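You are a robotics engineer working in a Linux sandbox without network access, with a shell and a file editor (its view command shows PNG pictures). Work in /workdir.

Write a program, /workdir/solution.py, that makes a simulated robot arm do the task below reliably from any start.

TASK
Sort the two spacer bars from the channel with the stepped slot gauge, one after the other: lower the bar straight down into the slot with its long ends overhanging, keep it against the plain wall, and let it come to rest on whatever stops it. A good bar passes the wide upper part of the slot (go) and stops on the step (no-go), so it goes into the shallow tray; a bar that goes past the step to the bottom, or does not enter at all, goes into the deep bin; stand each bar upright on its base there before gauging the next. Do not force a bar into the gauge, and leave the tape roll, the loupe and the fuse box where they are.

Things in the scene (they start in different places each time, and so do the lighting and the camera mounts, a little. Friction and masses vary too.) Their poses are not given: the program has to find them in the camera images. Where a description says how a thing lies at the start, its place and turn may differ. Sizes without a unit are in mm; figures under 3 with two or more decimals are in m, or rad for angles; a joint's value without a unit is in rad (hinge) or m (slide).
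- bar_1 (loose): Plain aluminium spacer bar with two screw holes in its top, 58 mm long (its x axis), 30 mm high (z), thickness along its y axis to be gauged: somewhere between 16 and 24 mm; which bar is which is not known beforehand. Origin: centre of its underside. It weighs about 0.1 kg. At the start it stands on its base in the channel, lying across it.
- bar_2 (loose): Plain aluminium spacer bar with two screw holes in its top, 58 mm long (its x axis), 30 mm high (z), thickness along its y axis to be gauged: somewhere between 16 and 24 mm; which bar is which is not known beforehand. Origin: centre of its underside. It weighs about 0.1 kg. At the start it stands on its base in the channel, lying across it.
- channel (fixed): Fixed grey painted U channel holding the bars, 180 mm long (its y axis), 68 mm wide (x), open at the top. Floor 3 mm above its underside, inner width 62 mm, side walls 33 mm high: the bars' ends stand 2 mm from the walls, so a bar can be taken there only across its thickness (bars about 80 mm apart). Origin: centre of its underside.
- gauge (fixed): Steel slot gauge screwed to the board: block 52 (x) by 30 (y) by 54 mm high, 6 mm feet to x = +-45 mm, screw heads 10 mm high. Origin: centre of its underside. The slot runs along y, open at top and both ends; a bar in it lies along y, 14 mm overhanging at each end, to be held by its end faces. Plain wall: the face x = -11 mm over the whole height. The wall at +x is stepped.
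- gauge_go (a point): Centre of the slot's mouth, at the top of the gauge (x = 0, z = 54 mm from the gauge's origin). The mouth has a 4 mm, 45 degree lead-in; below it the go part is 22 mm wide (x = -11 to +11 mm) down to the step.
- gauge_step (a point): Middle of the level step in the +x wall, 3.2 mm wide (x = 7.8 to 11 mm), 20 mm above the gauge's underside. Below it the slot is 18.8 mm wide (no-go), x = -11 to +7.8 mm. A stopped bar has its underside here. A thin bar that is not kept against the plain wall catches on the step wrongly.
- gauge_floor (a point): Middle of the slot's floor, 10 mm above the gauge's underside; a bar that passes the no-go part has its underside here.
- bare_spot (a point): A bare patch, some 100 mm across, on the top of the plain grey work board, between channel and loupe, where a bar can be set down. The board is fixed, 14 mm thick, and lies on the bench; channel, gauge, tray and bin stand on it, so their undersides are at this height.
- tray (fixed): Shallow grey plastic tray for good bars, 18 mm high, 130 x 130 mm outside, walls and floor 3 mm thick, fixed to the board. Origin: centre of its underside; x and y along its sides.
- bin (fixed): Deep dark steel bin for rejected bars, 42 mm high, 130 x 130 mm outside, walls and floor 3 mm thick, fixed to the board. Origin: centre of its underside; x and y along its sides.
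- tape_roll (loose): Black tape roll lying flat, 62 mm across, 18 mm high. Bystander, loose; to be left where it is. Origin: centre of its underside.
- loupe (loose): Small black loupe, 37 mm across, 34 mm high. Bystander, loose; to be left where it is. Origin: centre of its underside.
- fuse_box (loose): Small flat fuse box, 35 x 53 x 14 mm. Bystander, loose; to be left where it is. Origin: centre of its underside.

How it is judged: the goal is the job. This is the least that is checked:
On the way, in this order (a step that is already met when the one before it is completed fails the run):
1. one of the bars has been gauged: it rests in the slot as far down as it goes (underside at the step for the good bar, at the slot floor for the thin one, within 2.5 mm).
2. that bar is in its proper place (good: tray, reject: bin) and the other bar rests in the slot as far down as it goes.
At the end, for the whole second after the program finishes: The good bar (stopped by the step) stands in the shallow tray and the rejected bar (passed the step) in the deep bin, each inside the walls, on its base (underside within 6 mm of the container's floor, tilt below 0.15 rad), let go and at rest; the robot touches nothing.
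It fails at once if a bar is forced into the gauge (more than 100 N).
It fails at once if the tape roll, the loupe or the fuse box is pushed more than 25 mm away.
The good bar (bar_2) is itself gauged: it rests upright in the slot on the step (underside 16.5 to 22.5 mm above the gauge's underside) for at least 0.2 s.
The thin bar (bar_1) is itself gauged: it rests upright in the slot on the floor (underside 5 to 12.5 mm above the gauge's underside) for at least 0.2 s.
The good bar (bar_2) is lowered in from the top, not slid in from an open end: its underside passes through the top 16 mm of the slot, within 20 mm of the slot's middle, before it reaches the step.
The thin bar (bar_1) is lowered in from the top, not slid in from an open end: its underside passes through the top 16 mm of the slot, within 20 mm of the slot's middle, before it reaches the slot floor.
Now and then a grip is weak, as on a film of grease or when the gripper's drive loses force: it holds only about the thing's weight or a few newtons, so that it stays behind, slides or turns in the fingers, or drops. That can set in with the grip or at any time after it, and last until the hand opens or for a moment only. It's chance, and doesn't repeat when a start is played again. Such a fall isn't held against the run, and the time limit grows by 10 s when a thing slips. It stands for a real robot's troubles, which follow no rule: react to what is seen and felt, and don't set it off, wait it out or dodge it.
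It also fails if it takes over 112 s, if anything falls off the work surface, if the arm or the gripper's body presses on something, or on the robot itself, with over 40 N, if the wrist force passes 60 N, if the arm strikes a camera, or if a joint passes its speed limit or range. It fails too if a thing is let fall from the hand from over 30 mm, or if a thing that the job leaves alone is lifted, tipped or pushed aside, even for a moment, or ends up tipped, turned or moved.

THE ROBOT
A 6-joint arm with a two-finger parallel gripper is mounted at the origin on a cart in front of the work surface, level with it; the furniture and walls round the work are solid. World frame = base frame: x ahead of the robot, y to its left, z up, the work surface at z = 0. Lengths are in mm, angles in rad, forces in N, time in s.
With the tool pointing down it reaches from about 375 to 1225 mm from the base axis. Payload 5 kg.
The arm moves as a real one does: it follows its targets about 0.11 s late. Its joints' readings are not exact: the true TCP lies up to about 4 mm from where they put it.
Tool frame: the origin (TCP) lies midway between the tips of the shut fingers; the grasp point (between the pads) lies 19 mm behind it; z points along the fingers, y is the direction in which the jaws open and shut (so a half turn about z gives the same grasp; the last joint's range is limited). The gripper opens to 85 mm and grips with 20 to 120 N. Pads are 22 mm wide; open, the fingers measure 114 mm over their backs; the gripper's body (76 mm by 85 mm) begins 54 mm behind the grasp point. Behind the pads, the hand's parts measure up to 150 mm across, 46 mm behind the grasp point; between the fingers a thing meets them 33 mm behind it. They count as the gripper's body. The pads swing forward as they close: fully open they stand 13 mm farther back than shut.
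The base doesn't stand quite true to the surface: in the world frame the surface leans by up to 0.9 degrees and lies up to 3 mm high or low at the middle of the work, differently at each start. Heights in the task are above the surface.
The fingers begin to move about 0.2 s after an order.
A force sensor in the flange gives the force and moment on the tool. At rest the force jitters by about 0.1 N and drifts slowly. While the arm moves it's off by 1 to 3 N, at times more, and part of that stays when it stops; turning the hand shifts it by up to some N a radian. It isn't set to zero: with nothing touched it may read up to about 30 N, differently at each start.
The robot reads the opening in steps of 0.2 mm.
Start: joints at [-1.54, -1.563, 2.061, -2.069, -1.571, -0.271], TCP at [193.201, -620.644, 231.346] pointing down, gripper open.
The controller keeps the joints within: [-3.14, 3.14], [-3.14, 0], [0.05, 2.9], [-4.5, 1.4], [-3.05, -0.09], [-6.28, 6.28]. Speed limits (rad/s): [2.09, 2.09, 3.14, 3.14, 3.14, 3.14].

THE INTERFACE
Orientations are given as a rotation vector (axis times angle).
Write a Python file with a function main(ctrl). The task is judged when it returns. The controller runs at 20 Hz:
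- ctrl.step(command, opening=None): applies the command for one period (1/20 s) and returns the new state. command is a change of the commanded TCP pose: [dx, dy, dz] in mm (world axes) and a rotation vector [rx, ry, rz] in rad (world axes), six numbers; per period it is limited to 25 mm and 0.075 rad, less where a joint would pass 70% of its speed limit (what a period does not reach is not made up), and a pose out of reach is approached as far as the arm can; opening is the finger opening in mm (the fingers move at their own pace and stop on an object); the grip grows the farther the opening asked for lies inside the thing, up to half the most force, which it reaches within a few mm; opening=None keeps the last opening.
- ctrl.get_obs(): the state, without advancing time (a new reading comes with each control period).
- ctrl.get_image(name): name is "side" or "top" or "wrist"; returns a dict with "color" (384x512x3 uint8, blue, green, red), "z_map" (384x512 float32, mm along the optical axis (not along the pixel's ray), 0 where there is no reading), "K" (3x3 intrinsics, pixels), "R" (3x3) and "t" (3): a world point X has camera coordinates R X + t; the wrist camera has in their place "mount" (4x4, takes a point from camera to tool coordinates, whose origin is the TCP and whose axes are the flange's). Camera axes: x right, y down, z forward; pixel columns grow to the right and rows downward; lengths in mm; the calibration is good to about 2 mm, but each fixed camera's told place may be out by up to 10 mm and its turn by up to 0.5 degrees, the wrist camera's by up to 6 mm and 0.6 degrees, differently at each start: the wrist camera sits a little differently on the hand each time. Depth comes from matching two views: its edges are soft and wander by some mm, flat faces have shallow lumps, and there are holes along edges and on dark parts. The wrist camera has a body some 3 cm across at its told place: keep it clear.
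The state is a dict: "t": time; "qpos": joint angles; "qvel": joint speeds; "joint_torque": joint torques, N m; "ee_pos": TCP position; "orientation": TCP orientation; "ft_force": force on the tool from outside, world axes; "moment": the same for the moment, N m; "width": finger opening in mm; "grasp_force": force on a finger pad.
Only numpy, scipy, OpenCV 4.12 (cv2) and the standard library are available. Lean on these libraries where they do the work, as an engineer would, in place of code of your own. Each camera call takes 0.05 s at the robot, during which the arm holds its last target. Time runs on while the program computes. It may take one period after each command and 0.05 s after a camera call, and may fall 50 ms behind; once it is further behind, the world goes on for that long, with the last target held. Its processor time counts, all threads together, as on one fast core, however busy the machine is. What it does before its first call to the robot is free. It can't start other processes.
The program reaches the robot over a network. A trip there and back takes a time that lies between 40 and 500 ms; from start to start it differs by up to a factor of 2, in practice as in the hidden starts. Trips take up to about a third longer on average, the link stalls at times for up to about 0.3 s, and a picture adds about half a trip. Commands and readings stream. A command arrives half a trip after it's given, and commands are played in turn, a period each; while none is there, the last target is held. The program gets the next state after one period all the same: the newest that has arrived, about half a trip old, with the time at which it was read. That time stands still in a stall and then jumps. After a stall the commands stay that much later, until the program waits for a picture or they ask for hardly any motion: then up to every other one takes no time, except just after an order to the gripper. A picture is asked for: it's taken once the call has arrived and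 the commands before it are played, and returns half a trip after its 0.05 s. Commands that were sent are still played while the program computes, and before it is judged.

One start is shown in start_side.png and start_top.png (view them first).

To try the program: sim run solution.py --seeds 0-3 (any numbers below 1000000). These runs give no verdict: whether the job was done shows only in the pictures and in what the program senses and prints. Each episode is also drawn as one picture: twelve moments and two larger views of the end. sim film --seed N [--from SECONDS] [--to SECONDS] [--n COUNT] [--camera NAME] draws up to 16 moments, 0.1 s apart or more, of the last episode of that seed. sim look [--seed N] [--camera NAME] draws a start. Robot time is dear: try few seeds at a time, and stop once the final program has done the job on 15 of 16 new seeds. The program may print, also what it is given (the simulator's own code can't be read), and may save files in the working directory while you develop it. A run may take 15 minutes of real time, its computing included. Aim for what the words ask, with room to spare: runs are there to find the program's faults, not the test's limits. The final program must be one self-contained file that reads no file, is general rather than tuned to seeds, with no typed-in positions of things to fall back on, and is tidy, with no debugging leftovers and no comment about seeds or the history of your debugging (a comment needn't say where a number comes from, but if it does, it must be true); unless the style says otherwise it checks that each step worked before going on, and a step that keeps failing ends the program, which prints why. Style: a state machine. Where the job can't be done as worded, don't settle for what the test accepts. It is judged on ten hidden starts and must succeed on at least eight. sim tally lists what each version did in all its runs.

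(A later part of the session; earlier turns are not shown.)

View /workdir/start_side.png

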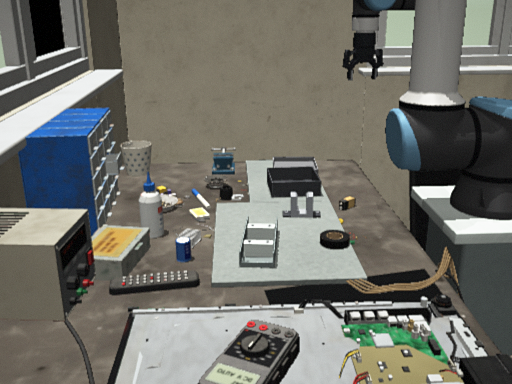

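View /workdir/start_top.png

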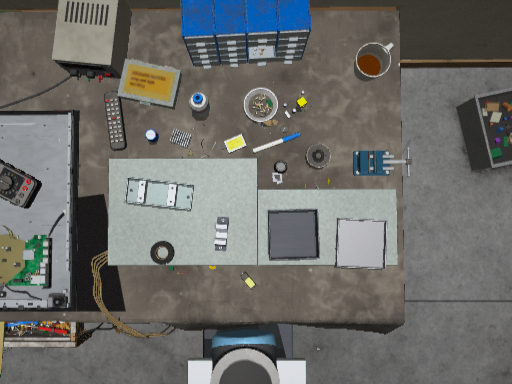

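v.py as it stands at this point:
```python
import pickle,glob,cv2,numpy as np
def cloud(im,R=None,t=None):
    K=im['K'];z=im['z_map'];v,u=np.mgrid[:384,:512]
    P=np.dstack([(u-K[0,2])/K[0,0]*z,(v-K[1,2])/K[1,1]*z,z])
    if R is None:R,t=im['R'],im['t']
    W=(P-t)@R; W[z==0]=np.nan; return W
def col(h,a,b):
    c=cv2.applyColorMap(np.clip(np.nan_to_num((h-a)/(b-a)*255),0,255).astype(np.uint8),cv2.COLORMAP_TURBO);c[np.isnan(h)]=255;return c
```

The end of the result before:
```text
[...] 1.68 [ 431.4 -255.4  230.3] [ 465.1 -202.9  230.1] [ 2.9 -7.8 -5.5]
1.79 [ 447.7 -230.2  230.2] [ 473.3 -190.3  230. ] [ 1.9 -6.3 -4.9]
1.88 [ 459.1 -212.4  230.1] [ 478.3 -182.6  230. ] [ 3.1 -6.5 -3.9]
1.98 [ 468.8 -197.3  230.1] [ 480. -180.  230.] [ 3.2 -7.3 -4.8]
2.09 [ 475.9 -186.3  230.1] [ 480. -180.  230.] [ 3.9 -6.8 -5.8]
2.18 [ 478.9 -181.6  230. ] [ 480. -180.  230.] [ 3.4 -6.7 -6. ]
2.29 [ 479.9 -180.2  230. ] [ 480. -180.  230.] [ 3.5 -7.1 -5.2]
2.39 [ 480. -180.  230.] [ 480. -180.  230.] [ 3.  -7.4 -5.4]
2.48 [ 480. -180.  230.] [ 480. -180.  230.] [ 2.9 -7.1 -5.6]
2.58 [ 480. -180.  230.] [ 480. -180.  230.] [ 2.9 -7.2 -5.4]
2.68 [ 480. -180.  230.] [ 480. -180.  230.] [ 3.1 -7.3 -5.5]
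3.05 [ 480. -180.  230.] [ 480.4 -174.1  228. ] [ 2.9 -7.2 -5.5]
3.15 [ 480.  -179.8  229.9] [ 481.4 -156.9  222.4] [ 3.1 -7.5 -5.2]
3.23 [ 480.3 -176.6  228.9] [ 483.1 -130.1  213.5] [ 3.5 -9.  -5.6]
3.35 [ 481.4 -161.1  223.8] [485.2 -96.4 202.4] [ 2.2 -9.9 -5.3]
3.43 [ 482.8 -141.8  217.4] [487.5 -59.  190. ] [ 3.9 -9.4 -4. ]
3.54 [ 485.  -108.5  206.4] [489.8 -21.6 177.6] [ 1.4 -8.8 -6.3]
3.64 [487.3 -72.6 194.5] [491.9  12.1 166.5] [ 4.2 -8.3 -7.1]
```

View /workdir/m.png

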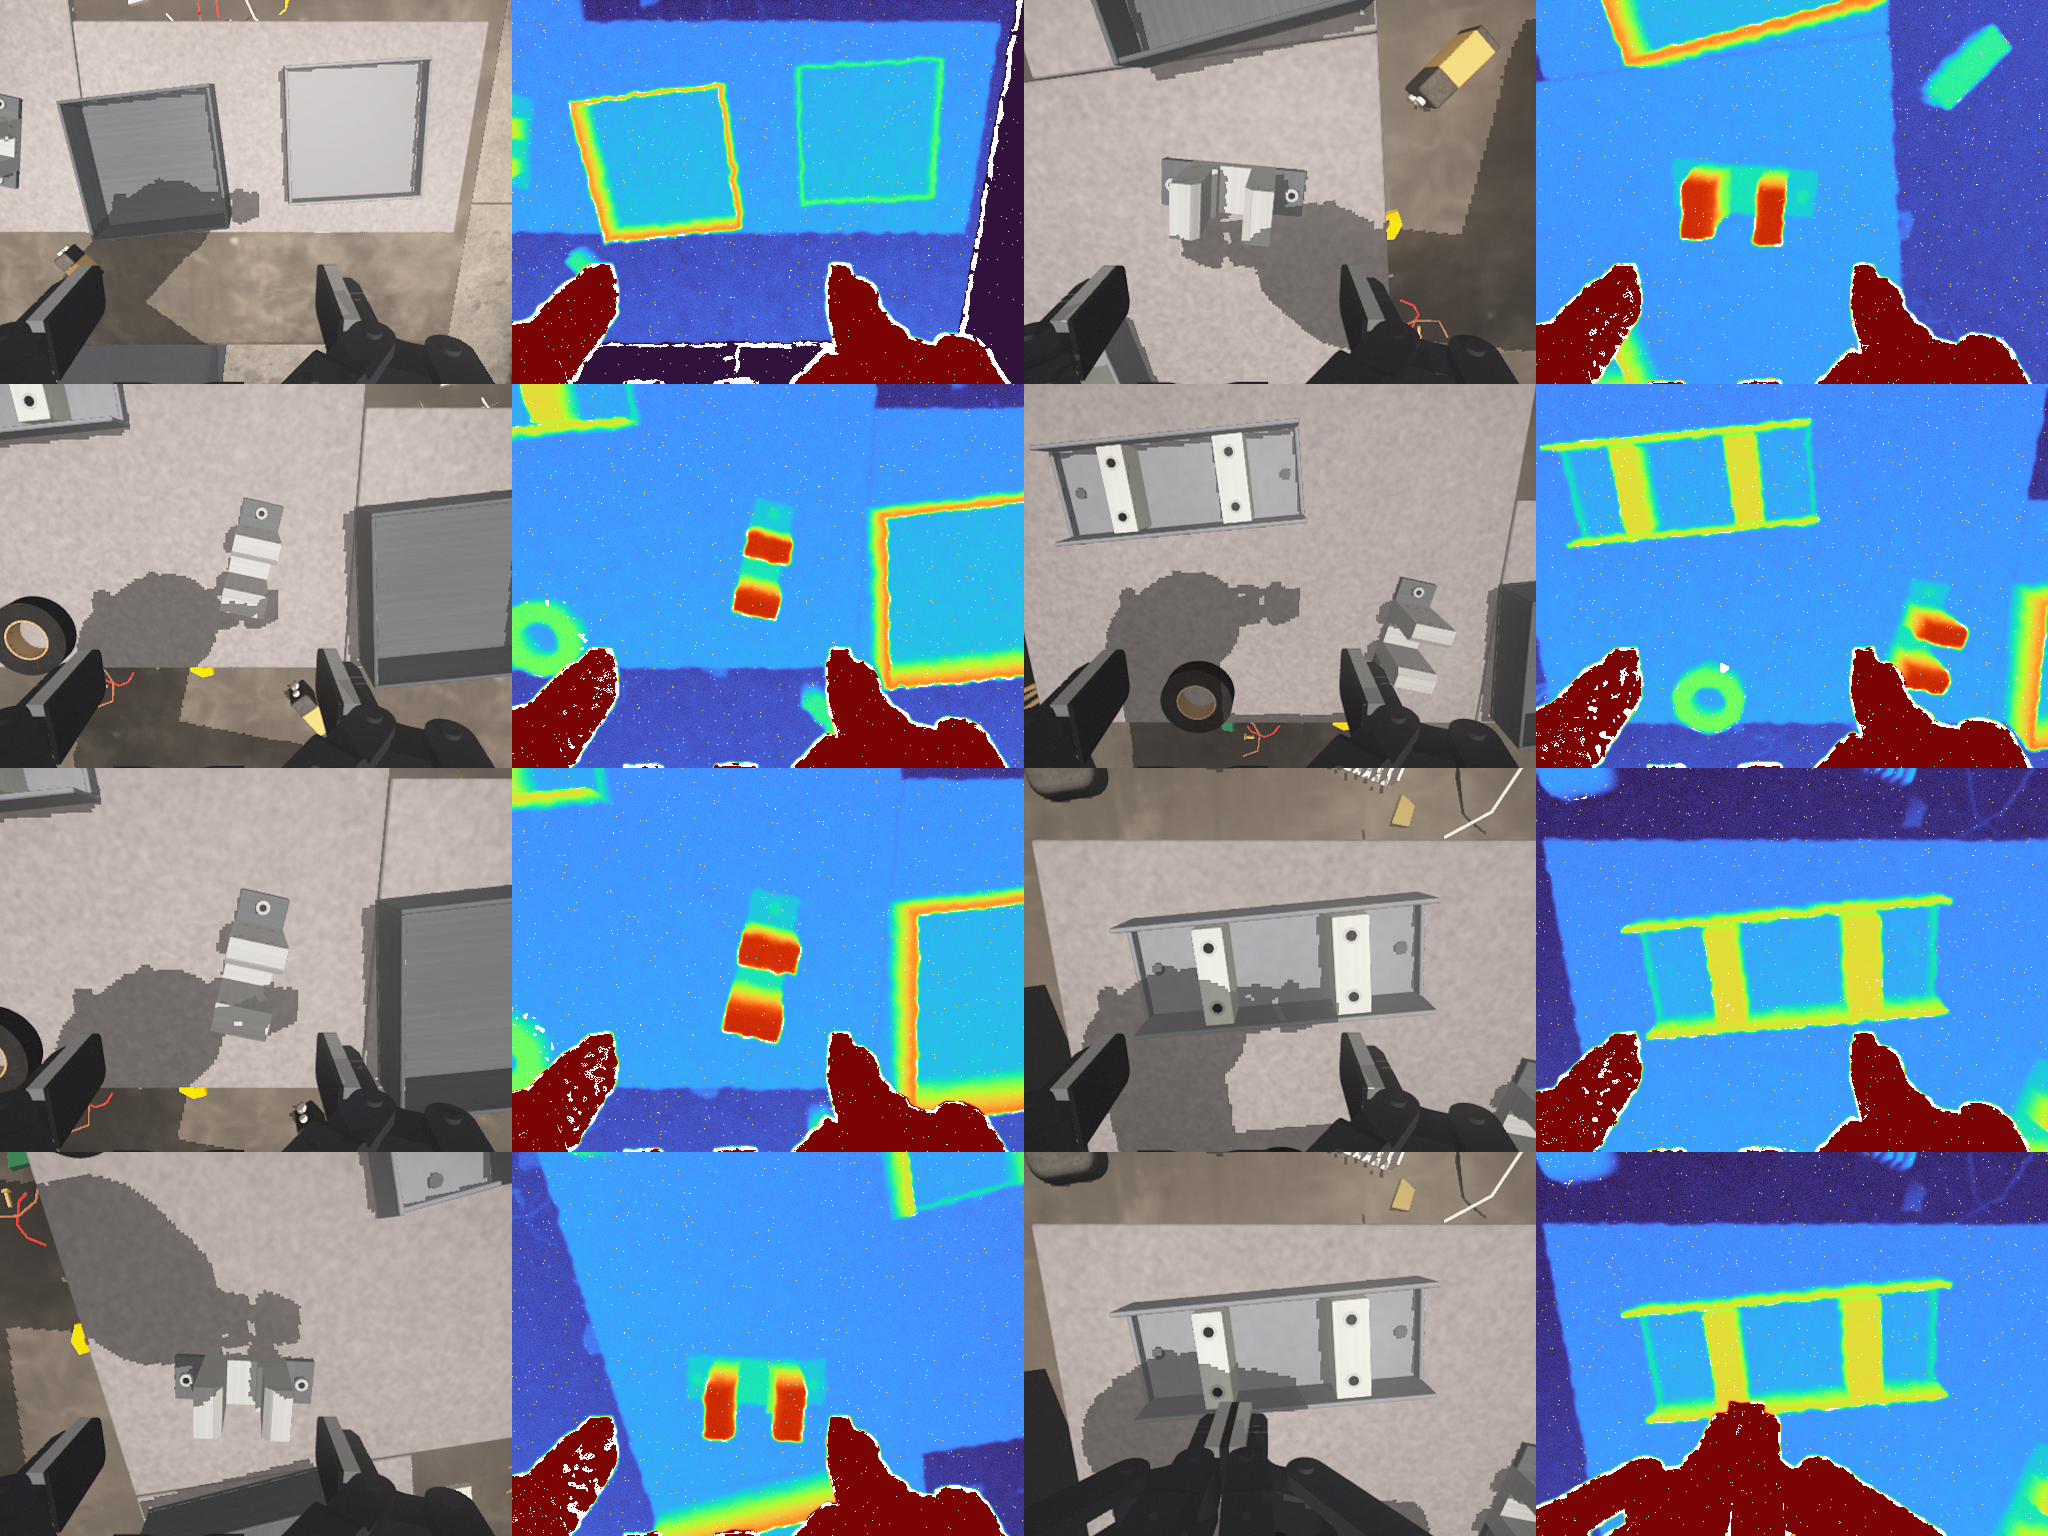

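```bash
cd /workdir; cat >> v.py <<'E'
from scipy.spatial.transform import Rotation as Ro
def wcloud(im):
    T=np.eye(4);T[:3,:3]=Ro.from_rotvec(im['obs']['orientation']).as_matrix();T[:3,3]=im['obs']['ee_pos'];C=np.linalg.inv(T@im['mount'])
    return cloud(im,C[:3,:3],C[:3,3])
E
python3 -c "
from v import *
ims,log=pickle.load(open('data/w1.pkl','rb'))
o=[]
for i,(r,c) in ((2,(110,165)),(3,(160,160)),(4,(120,125)),(7,(150,170))):
    im=ims[i];W=wcloud(im);s=np.s_[r:r+170,c:c+170]
    o.append(np.vstack([im['color'][s],col(W[...,2],10,75)[s]]))
cv2.imwrite('m.png',cv2.resize(np.hstack(o),None,fx=3,fy=3,interpolation=cv2.INTER_CUBIC))
for im in ims:
    W=wcloud(im).reshape(-1,3);W=W[np.isfinite(W[:,0])]
    B=W[abs(W[:,2]-15)<7]
    for k in (3,2,1.2,1.2):
        A=np.c_[B[:,:2]-[520,100],np.ones(len(B))];c=np.linalg.lstsq(A,B[:,2],rcond=None)[0];r=B[:,2]-A@c;B=B[abs(r)<k]
    G=W[(W[:,2]>64)&(W[:,2]<76)&(np.hypot(W[:,0]-495,W[:,1]-62)<45)]
    print(c.round(4),r.std().round(2),len(G),G.mean(0).round(1) if len(G) else '')
"
```

View /workdir/m.png

```text
[ 1.84000e-02 -4.40000e-03  1.48096e+01] 0.7 0 
[-1.31000e-02 -2.30000e-03  1.61894e+01] 0.57 1912 [501.3  49.8  69.6]
[-1.66000e-02 -4.50000e-03  1.62175e+01] 0.58 3291 [501.9  49.9  69.6]
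[-1.29000e-02 -6.10000e-03  1.59899e+01] 0.56 2895 [500.7  45.6  69.7]
[-8.10000e-03 -6.00000e-04  1.64336e+01] 0.56 3111 [508.8  48.8  69.7]
[-1.26000e-02 -9.00000e-04  1.63691e+01] 0.57 1712 [502.   51.3  69.4]
[-1.25000e-02 -7.00000e-04  1.64929e+01] 0.55 0 
[-1.26000e-02 -5.00000e-04  1.64916e+01] 0.56 0
```

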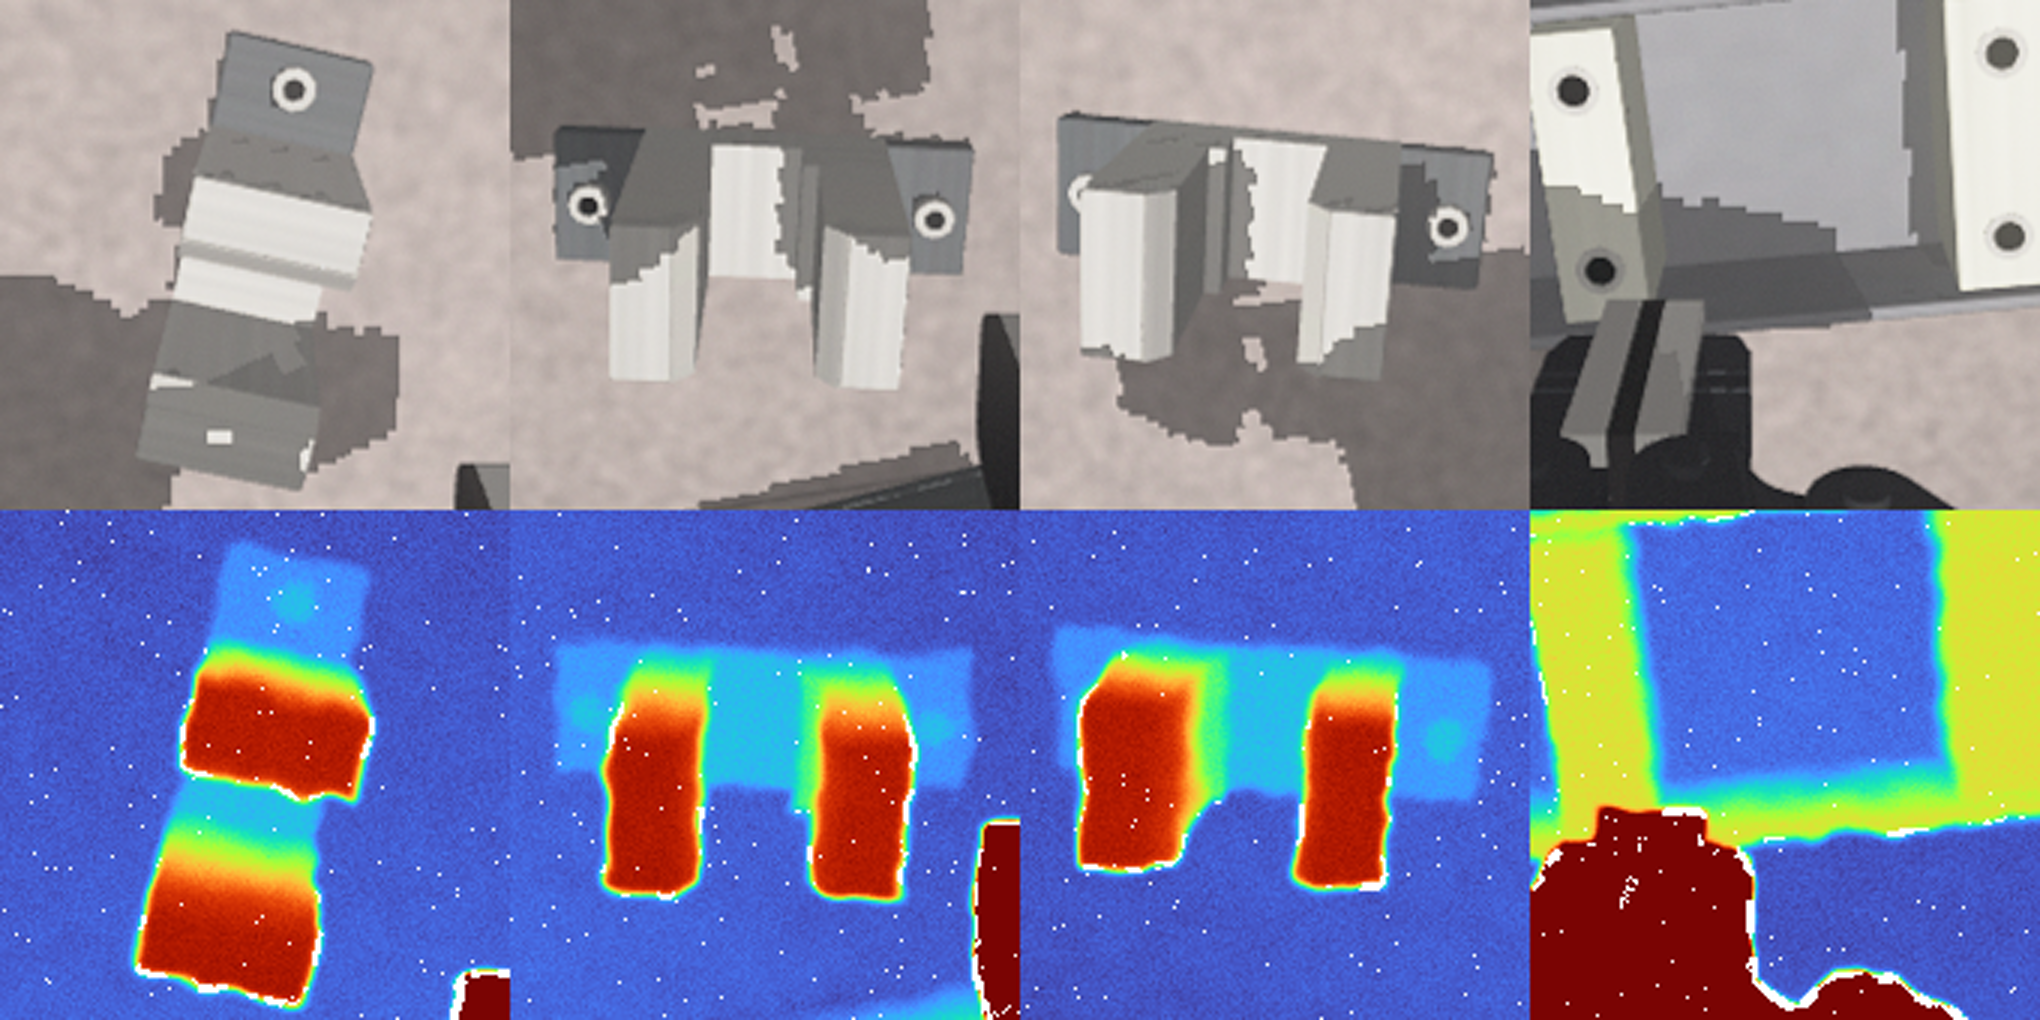

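```bash
cd /workdir; python3 -c "
from v import *
ims,log=pickle.load(open('data/w1.pkl','rb'))
im=ims[6];W=wcloud(im)
for p in [(180,184),(241,193),(168,327),(229,329)]:print(W[p])
for i in (6,7,0):
  im=ims[i];C=np.linalg.inv(im['mount']);P=cloud(im,C[:3,:3],C[:3,3])
  o=np.full((500,1400,3),255,np.uint8)
  Q=P[(im['z_map']>0)&(im['z_map']<190)]
  for q in Q:
    cv2.circle(o,(int(400+q[1]*5),int(400+q[2]*5)),0,(0,0,0));cv2.circle(o,(int(1100+q[0]*5),int(400+q[2]*5)),0,(0,0,0))
  for x in range(0,1400,50):cv2.line(o,(x,0),(x,500),(0,0,255) if x in(400,1100) else (255,200,200))
  for x in range(0,500,50):cv2.line(o,(0,x),(1400,x),(0,0,255) if x==400 else (255,200,200))
  cv2.imwrite(f'm{i}.png',o)
cv2.imwrite('m.png',np.vstack([cv2.imread('m6.png'),cv2.imread('m7.png')]))
"
```

View /workdir/m.png

```text
[635.97205098 266.97097925  47.03242697]
[599.47321254 263.60534157  48.31185181]
[643.36620076 188.25123325  49.38464085]
[607.32195457 184.89799414  49.02820511]
```

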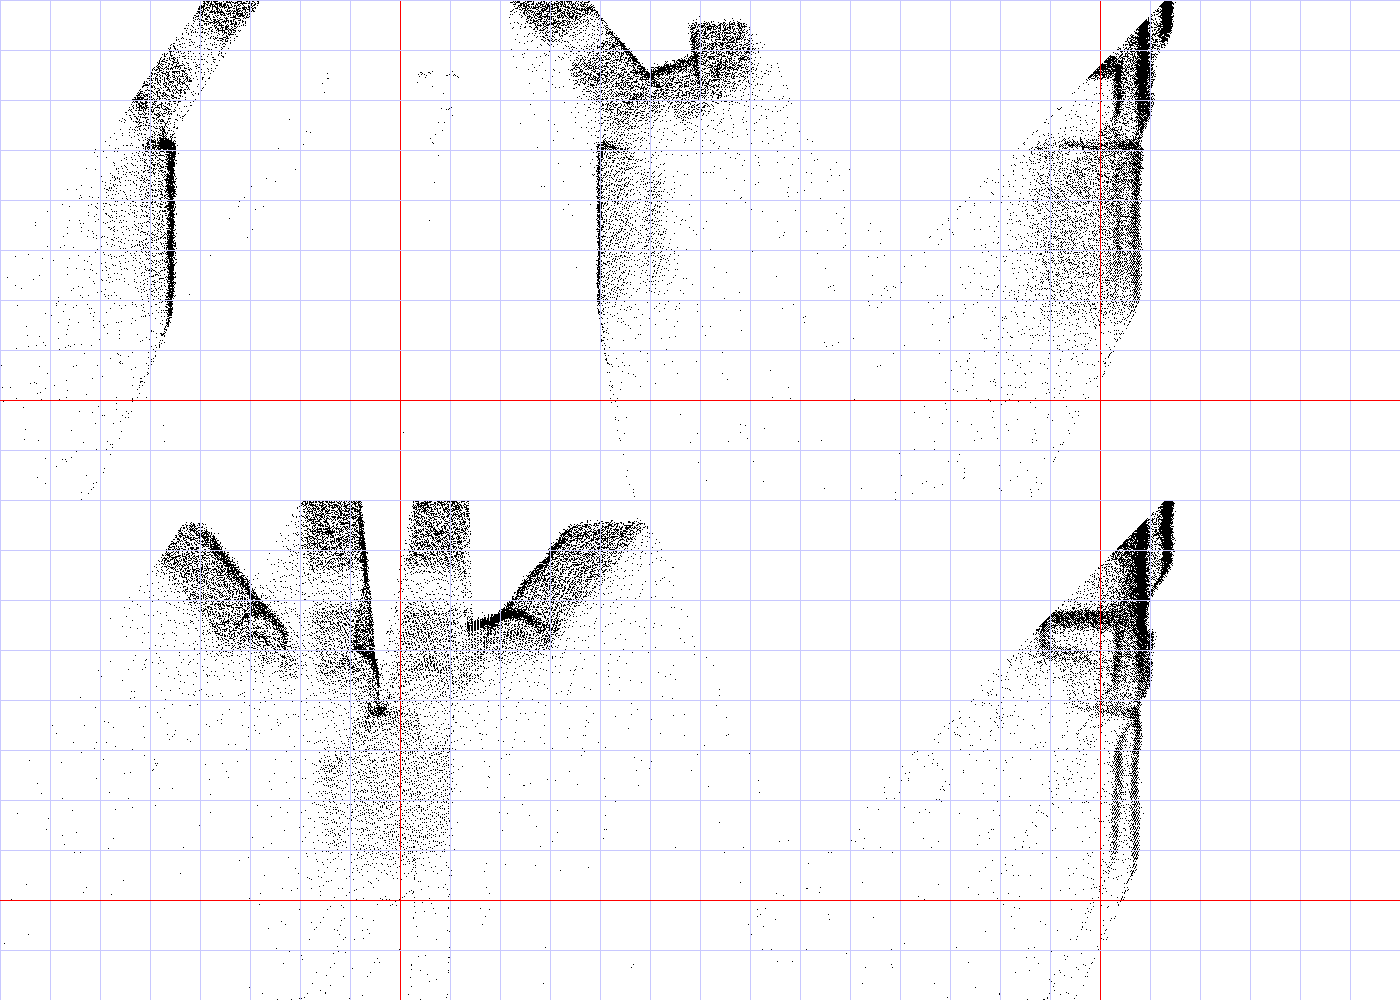

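```bash
cd /workdir; cat > grab3.py <<'E'
import pickle,time,numpy as np
from scipy.spatial.transform import Rotation as Ro
def down(y): return Ro.from_euler('z',y)*Ro.from_euler('x',np.pi)
def main(ctrl):
    o=ctrl.get_obs(); S={'p':o['ee_pos'].copy(),'R':Ro.from_rotvec(o['orientation'])}; log=[];ims=[]
    def step(c,op=None):
        o=ctrl.step(c,op);log.append((o,S['p'].copy()));return o
    def wait(n,op=None):
        for i in range(n):o=step(np.zeros(6),op)
        return o
    def move(p,y,op=None):
        p=np.array(p,float);d=p-S['p'];r=(down(y)*S['R'].inv()).as_rotvec()
        n=int(max(np.linalg.norm(d)/15,np.linalg.norm(r)/.045,10))+1
        s=np.diff((1-np.cos(np.linspace(0,np.pi,n+1)))/2)
        for k in s:
            S['p']=S['p']+d*k;step(np.r_[d*k,r*k],op)
        S['R']=down(y);wait(9)
    def snap():
        im=ctrl.get_image('wrist');im['obs']=ctrl.get_obs();ims.append(im)
    def push(d,lim,n):
        f0=wait(4)['ft_force'];d=np.array(d,float);print('push')
        for i in range(n):
            S['p']=S['p']+d;o=step(np.r_[d,0,0,0])
            if i%3==0:print(S['p'].round(2),o['ee_pos'].round(2),(o['ft_force']-f0).round(1))
            if np.linalg.norm(o['ft_force']-f0)>lim:break
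        o=wait(8);print('end',S['p'].round(2),o['ee_pos'].round(2),(o['ft_force']-f0).round(1))
    move([628.3,183.8,100],.093,55);snap()
    move([628.3,183.8,30],.093)
    for i in range(22):
        o=wait(1,10);print(o['t'],o['width'],round(o['grasp_force'],1),end=' | ')
    w=o['width']
    for dd in (3,2,1,.5,0,1,10):o=wait(10,w-dd);print('in',dd,o['width'],o['grasp_force'])
    move([628.3,183.8,75],.093);snap()
    move([590,70,75],.093-np.pi/2);move([590,70,29],.093-np.pi/2)
    push([0,0,-.1],15,60)
    wait(12,50);move([590,70,80],.093-np.pi/2,85);move([590,70,80],.093);snap()
    move([590,70,23],.093);o=wait(20,50);print(o['width'],o['grasp_force'])
    move([590,70,100],.093);snap()
    y=-.2;g=np.array([504.8,47.2,0]);ex=np.array([np.cos(y),np.sin(y),0])
    move(g-75*ex+[0,0,100],y);snap()
    move(g+[0,0,84],y);snap()
    push([0,0,-.5],6,44)
    push(-ex*.05,10,60)
    snap()
    pickle.dump((ims,log),open('data/w2.pkl','wb'))
E
python3 -c "
from v import *
ims,log=pickle.load(open('data/w1.pkl','rb'))
for i in (2,3,4):
  W=wcloud(ims[i]).reshape(-1,3);G=W[(W[:,2]>19)&(W[:,2]<76)&(np.hypot(W[:,0]-503,W[:,1]-48)<52)]
  print(cv2.minAreaRect(G[:,:2].astype('f')))"
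```

```text
((495.02752685546875, 37.116119384765625), (65.09864807128906, 94.36553955078125), 72.66448974609375)
((499.5265197753906, 29.105560302734375), (62.244625091552734, 97.91957092285156), 76.9476547241211)
((505.3590393066406, 56.487937927246094), (94.75859832763672, 78.71734619140625), 13.83515739440918)
```

```bash
cd /workdir; sed -i 's/y=-.2;/y=-.21;/' grab3.py; sim run grab3.py --seeds 1-1; python3 -c "
from v import *
ims,log=pickle.load(open('data/w2.pkl','rb'))
o=[]
for im in ims:
    W=wcloud(im);o.append(np.hstack([im['color'],col(W[...,2],10,125)]))
o.append(o[0]*0)
cv2.imwrite('m.png',np.hstack([np.vstack(o[:4]),np.vstack(o[4:8])]))"
```

View /workdir/m.png

```text
seed 1: ran (32.56 s)
  peaks (forces smoothed over 0.04 s; joint_speed as a share of its limit): {'wrist_N': 45.32, 'joint_speed': 0.49}
  printed:
    4.8 55.056 0.0 | 4.85 55.056 0.0 | 4.9083 55.056 0.0 | 4.95 55.056 0.0 | 5.0083 55.056 0.0 | 5.0583 55.056 0.0 | 5.1 55.056 0.0 | 5.15 49.062000000000005 0.0 | 5.2 41.736000000000004 0.0 | 5.2583 33.078 0.0 | 5.3 26.64 0.0 | 5.35 19.536 37.7 | 5.4 19.092000000000002 60.7 | 5.4583 19.092000000000002 60.9 | 5.4917 19.092000000000002 60.9 | 5.5417 19.092000000000002 60.9 | 5.6 19.092000000000002 60.9 | 5.65 19.092000000000002 60.9 | 5.7 19.092000000000002 60.9 | 5.7417 19.092000000000002 60.9 | 5.8 19.092000000000002 60.9 | 5.85 19.092000000000002 60.9 | in 3 19.092000000000002 60.85486650466919
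    in 2 19.092000000000002 60.85513472557068
    in 1 19.092000000000002 60.854995250701904
    in 0.5 19.092000000000002 60.85525631904602
    in 0 19.314 48.25359284877777
    in 1 19.092000000000002 52.28341341018677
    in 10 19.092000000000002 59.640655517578125
    push
    [590.   70.   28.9] [589.91  70.01  28.93] [-0.1 -0.1  0.3]
    [590.   70.   28.6] [589.92  70.02  28.93] [ 0. -0. -0.]
    [590.   70.   28.3] [589.92  70.01  28.72] [-0.4  0.   0.3]
    [590.  70.  28.] [589.92  70.02  28.43] [-0.6  0.1  0.1]
    [590.   70.   27.7] [589.92  70.02  28.16] [-0.3  0.1  0.1]
    [590.   70.   27.4] [590.05  69.99  27.95] [-0.7  0.1  3.8]
    [590.   70.   27.1] [590.25  69.96  27.83] [-1.3  0.6  7.5]
    [590.   70.   26.8] [590.47  69.92  27.73] [-1.9  0.5 11.2]
    [590.   70.   26.5] [590.71  69.88  27.64] [-2.1  0.9 15. ]
    end [590.   70.   26.5] [591.14  69.79  27.53] [-2.8  0.5 21.1]
    56.61 65.99366426467896
    push
    [504.8  47.2  83.5] [504.72  47.22  83.93] [ 0.1 -0.2  0.2]
    [504.8  47.2  82. ] [504.73  47.22  83.89] [ 0.5 -0.1  0.3]
    [504.8  47.2  80.5] [504.74  47.22  82.95] [ 1.  -1.  -0.1]
    [504.8  47.2  79. ] [504.72  47.22  81.38] [ 0.2 -0.2 -0.3]
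    [504.8  47.2  77.5] [504.72  47.22  79.88] [ 0.2 -0.4 -0.2]
    [504.8  47.2  76. ] [504.72  47.22  78.38] [ 0.4 -0.8 -0.3]
    [504.8  47.2  74.5] [504.72  47.22  76.88] [ 0.2 -0.9  0.3]
    [504.8  47.2  73. ] [504.71  47.22  75.3 ] [-0.1 -0.8  0.4]
    end [504.8  47.2  72. ] [504.25  47.36  71.65] [-3.8 -0.   0.2]
    push
    [504.75  47.21  72.  ] [504.25  47.36  71.64] [-0.  -0.  -0.2]
    [504.6   47.24  72.  ] [504.25  47.36  71.64] [ 0.   0.  -0.2]
    [504.46  47.27  72.  ] [504.21  47.36  71.66] [ 1.2 -0.3 -1.1]
    [504.31  47.3   72.  ] [504.16  47.36  71.73] [ 1.9 -0.3 -0.9]
    [504.16  47.34  72.  ] [504.12  47.36  71.79] [ 2.9 -0.5 -1. ]
    [504.02  47.37  72.  ] [504.07  47.36  71.86] [ 3.9 -0.8 -0.9]
    [503.87  47.4   72.  ] [504.01  47.37  71.92] [ 4.4 -1.  -0.7]
    [503.72  47.43  72.  ] [503.89  47.39  71.93] [ 4.3 -0.9 -0.8]
    [503.58  47.46  72.  ] [503.75  47.42  71.93] [ 4.5 -0.9 -0.9]
    [503.43  47.49  72.  ] [503.6   47.45  71.93] [ 4.3 -0.8 -1.1]
    [503.28  47.52  72.  ] [503.45  47.49  71.93] [ 4.6 -0.5 -1.1]
    [503.14  47.55  72.  ] [503.32  47.52  71.93] [ 4.6 -0.5 -1.1]
    [502.99  47.59  72.  ] [503.16  47.55  71.93] [ 4.3 -0.3 -1. ]
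    [502.84  47.62  72.  ] [503.02  47.59  71.93] [ 4.4 -0.5 -0.9]
    [502.7   47.65  72.  ] [502.87  47.61  71.94] [ 4.7 -0.4 -0.8]
    [502.55  47.68  72.  ] [502.8   47.62  71.98] [ 5.2 -0.8 -1.2]
    [502.4   47.71  72.  ] [502.74  47.63  72.04] [ 6.  -0.9 -1.2]
    [502.26  47.74  72.  ] [502.69  47.63  72.1 ] [ 6.9 -1.  -1.1]
    [502.11  47.77  72.  ] [502.65  47.64  72.16] [ 7.8 -1.1 -1.4]
    [501.96  47.8   72.  ] [502.59  47.64  72.22] [ 8.9 -1.3 -1.6]
    end [501.87  47.83  72.  ] [502.49  47.64  72.38] [10.8 -1.3 -1.8]
seed 1 drawn, picture: /workdir/pics/film_3_1.png
1 run
```

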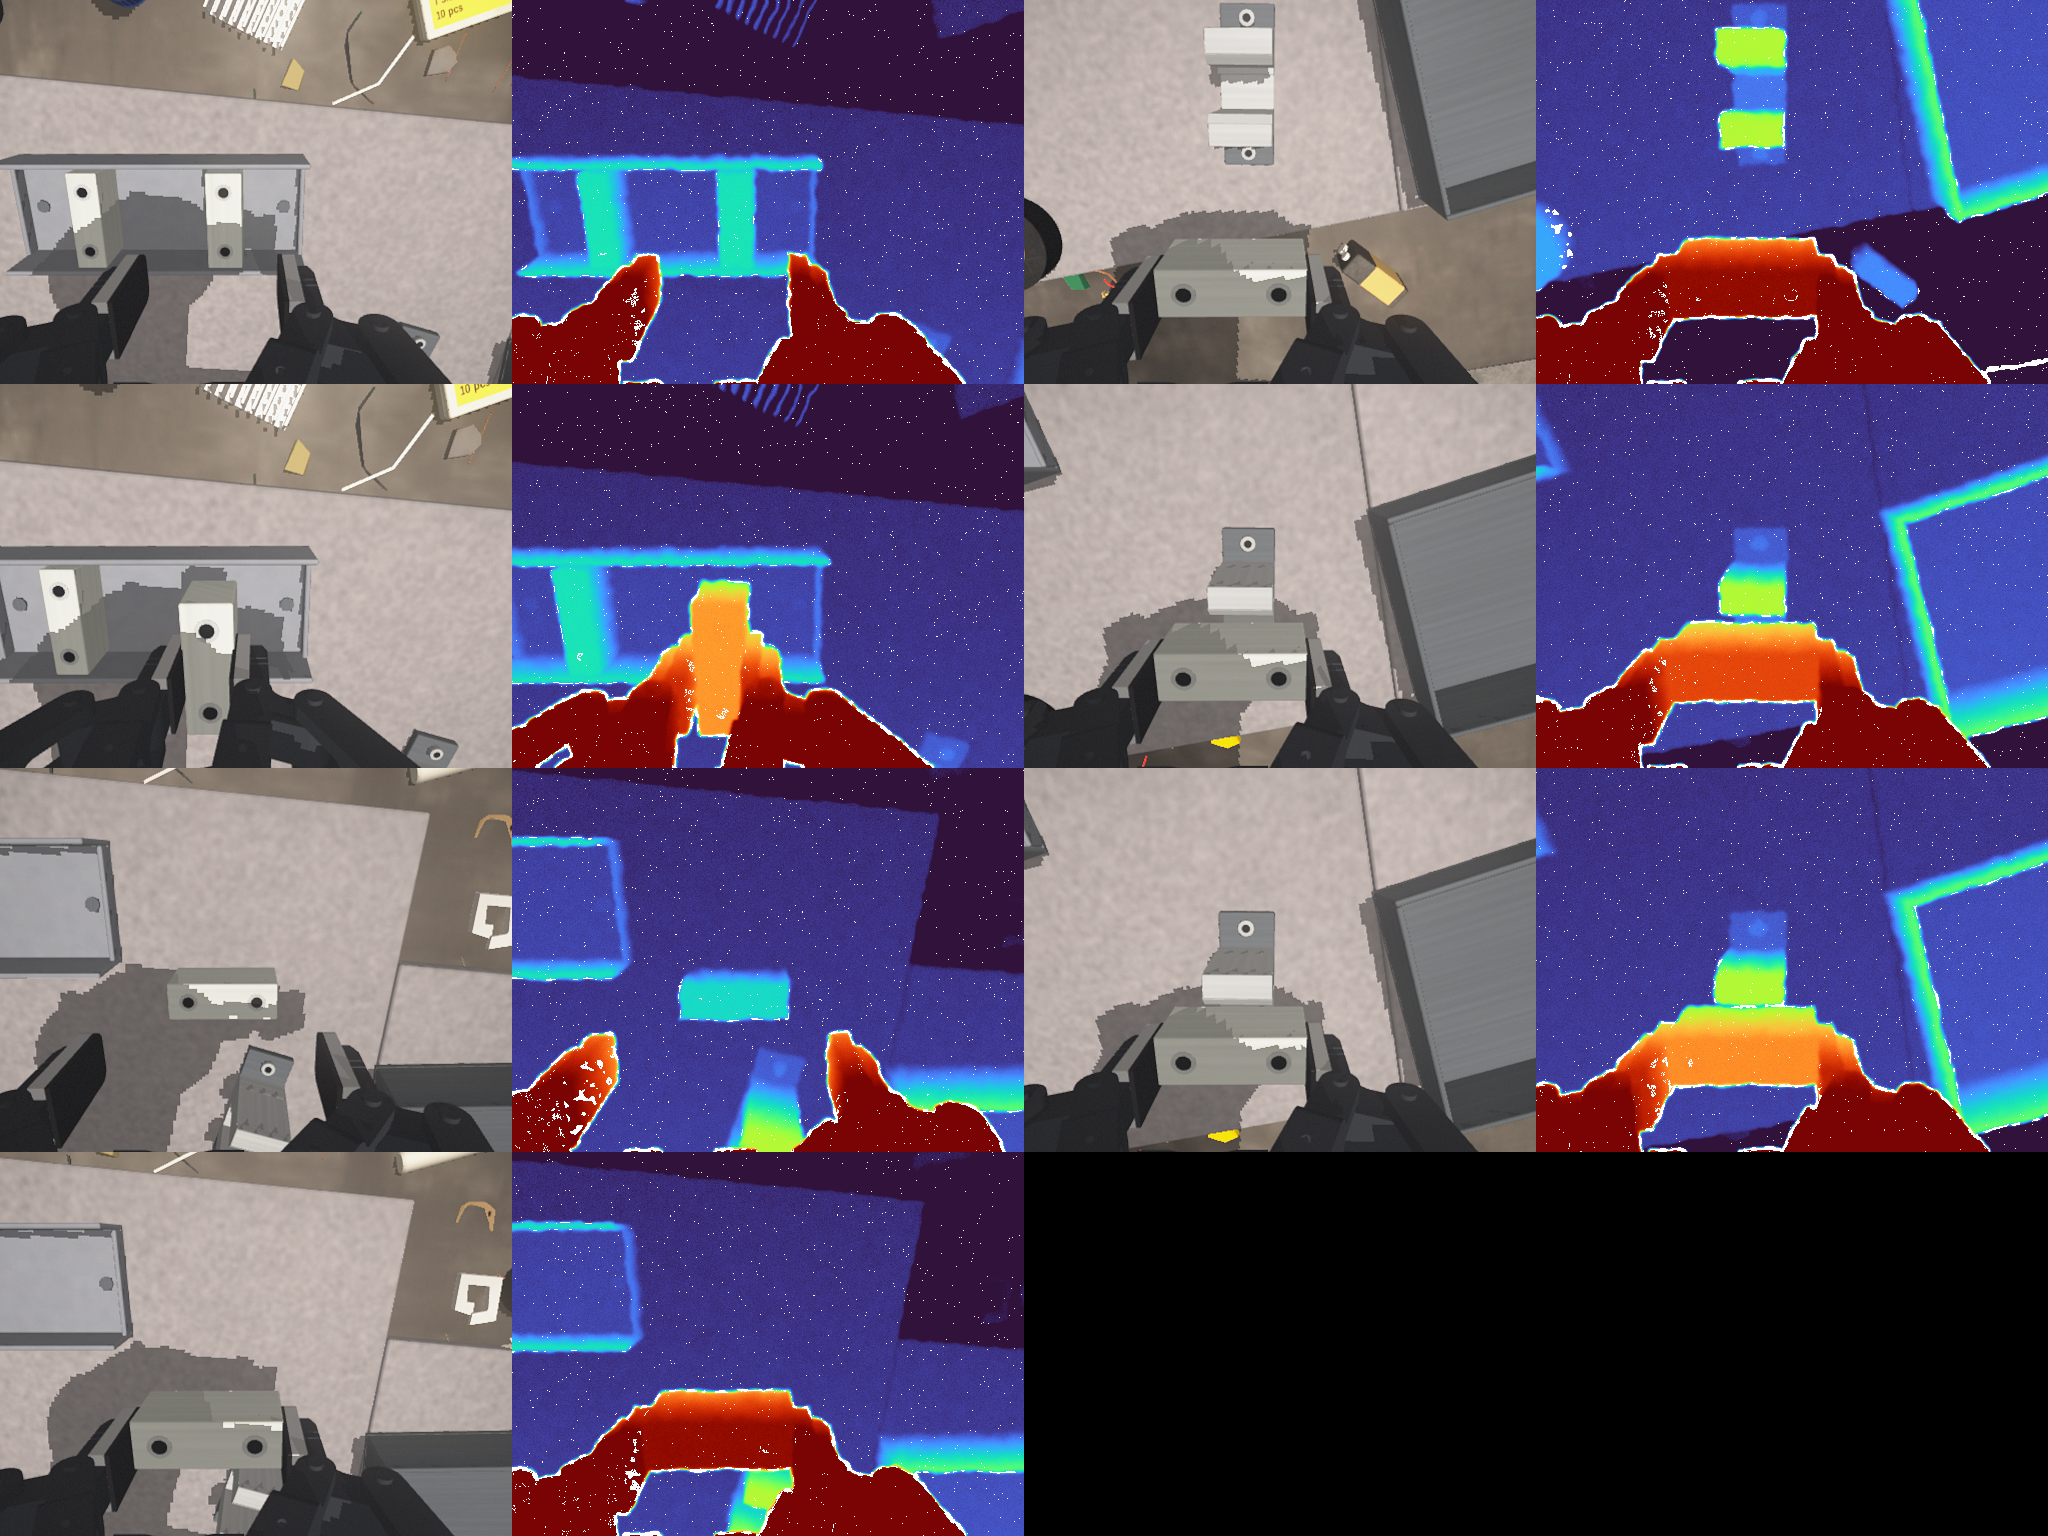

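```bash
cd /workdir; python3 -c "
from v import *
ims,log=pickle.load(open('data/w2.pkl','rb'))
f0=log[90][0]['ft_force']
last=f0
for o,p in log:
    if np.linalg.norm(o['ft_force']-last)>3.5:print(round(o['t'],2),o['ee_pos'].round(1),p.round(1),(o['ft_force']-f0).round(1),round(o['width'],1),round(o['grasp_force']));last=o['ft_force']
for im in ims:
    W=wcloud(im).reshape(-1,3);W=W[np.isfinite(W[:,0])]
    B=W[abs(W[:,2]-15)<7]
    for k in (3,2,1.2,1.2):
        A=np.c_[B[:,:2]-[520,100],np.ones(len(B))];c=np.linalg.lstsq(A,B[:,2],rcond=None)[0];r=B[:,2]-A@c;B=B[abs(r)<k]
    print(c.round(4))
O=[]
for i in (1,3):
  im=ims[i];C=np.linalg.inv(im['mount']);P=cloud(im,C[:3,:3],C[:3,3])+[3,2.85,0]
  o=np.full((600,1400,3),255,np.uint8)
  Q=P[(im['z_map']>0)&(im['z_map']<210)]
  for q in Q:
    cv2.circle(o,(int(400+q[1]*5),int(400+q[2]*5)),0,(0,0,0))
    if abs(q[1])<(5 if i==1 else 22):cv2.circle(o,(int(1100+q[0]*5),int(400+q[2]*5)),0,(0,0,0))
  for x in range(0,1400,50):cv2.line(o,(x,0),(x,600),(0,0,255) if x in(400,1100) else (255,200,200))
  for x in range(0,600,50):cv2.line(o,(0,x),(1400,x),(0,0,255) if x==400 else (255,200,200))
  O.append(o)
cv2.imwrite('m.png',np.vstack(O))
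"
```

View /workdir/m.png

```text
0.0 [ 193.2 -620.6  231.3] [ 193.5 -620.1  231.3] [-1.2 -5.2 -0.5] 85.5 0
1.43 [ 345.8 -340.2  185.6] [ 399.7 -238.8  169. ] [ 2.4 -2.4 -2.2] 55.1 0
1.53 [ 367.1 -300.9  179.2] [ 421.8 -198.   162.3] [-0.7 -2.6 -0. ] 55.1 0
1.94 [ 456.2 -136.2  152.3] [506.6 -41.3 136.8] [ 2.4 -0.5 -1. ] 55.1 0
2.13 [496.3 -62.  140.2] [543.9  27.8 125.5] [-1.4  0.3 -1.1] 55.1 0
2.23 [516.  -25.4 134.3] [560.6  58.7 120.4] [ 2.9 -1.1 -1.4] 55.1 0
2.43 [552.   41.5 123.4] [589.3 111.7 111.8] [-0.4 -2.3 -0.7] 55.1 0
5.35 [628.3 183.8  30. ] [628.3 183.8  30. ] [-7.8 -2.1 29.7] 19.5 38
5.4 [628.5 183.8  30.2] [628.3 183.8  30. ] [ 0.4 -0.6  1.4] 19.1 61
9.7 [628.  183.8  34.1] [628.3 183.8  61.8] [ 0.4 -0.1 -2.2] 19.1 59
11.67 [611.7 134.8  74.9] [603.2 109.3  75. ] [-0.6 -3.7 -2.1] 19.1 59
14.82 [590.  70.  28.] [590.   70.   27.4] [-2.3 -5.   2. ] 19.1 60
14.97 [590.3  70.   27.8] [590.   70.   27.1] [-2.9 -4.5  5.7] 19.1 60
15.12 [590.5  69.9  27.7] [590.   70.   26.8] [-3.5 -4.6  9.4] 19.1 61
15.27 [590.7  69.9  27.6] [590.   70.   26.5] [-3.7 -4.2 13.2] 19.1 61
15.43 [591.   69.8  27.6] [590.   70.   26.5] [-3.7 -4.6 17.8] 19.1 62
16.07 [590.6  69.9  27.1] [590.   70.   26.5] [-2.1 -5.9 -0.9] 24.9 0
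18.38 [590.  70.  80.] [590.  70.  80.] [ 0.6 -3.6 -0.5] 85.0 0
20.03 [590.2  70.   77.5] [590.   70.   47.4] [-0.2 -0.5  0.7] 85.0 0
20.43 [589.8  70.   28.9] [590.  70.  23.] [ 1.1  0.3 -2.5] 85.0 0
21.29 [590.1  70.   23.1] [590.  70.  23.] [-5.2  1.3 29.8] 56.8 57
21.33 [590.5  69.9  23.4] [590.  70.  23.] [ 1.2 -0.4  4.4] 56.6 66
21.98 [590.1  70.   23.8] [590.  70.  56.] [-0.2 -0.8 -2.8] 56.6 65
23.3 [581.4  69.4 100.1] [499.4  65.9 100. ] [ 3.8  0.  -0.5] 56.6 65
23.55 [493.8  65.3 100.6] [431.4  62.8 100. ] [-0.6 -1.4 -1.5] 56.6 65
26.87 [504.7  47.2  74.9] [504.8  47.2  72.5] [-1.8 -1.3  2.4] 56.6 65
26.92 [504.7  47.2  74.4] [504.8  47.2  72. ] [-9.8  0.5 17.4] 56.6 67
26.97 [504.8  47.2  74.2] [504.8  47.2  72. ] [-19.7   2.2  34.5] 56.6 69
27.02 [504.9  47.2  73.9] [504.8  47.2  72. ] [-22.9   3.   39.2] 56.6 70
27.07 [504.8  47.3  73.4] [504.8  47.2  72. ] [-4.3 -0.2 -2.7] 56.6 66
28.12 [504.1  47.4  71.8] [504.2  47.3  72. ] [-0.7 -1.4 -1.8] 56.6 66
30.02 [502.7  47.6  72.1] [502.4  47.7  72. ] [ 2.8 -1.9 -2.2] 56.6 66
30.62 [502.5  47.6  72.3] [501.9  47.8  72. ] [ 6.5 -2.1 -2.4] 56.6 66
[-1.33000e-02 -8.00000e-04  1.66066e+01]
[-1.63000e-02  1.20000e-03  1.70001e+01]
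[-1.37000e-02 -1.10000e-03  1.64532e+01]
[-1.39000e-02 -1.40000e-03  1.64614e+01]
[-1.10000e-03 -1.13000e-02  1.66191e+01]
[-1.9200e-02 -5.4000e-03  1.6405e+01]
[-1.88000e-02 -5.50000e-03  1.62714e+01]
```

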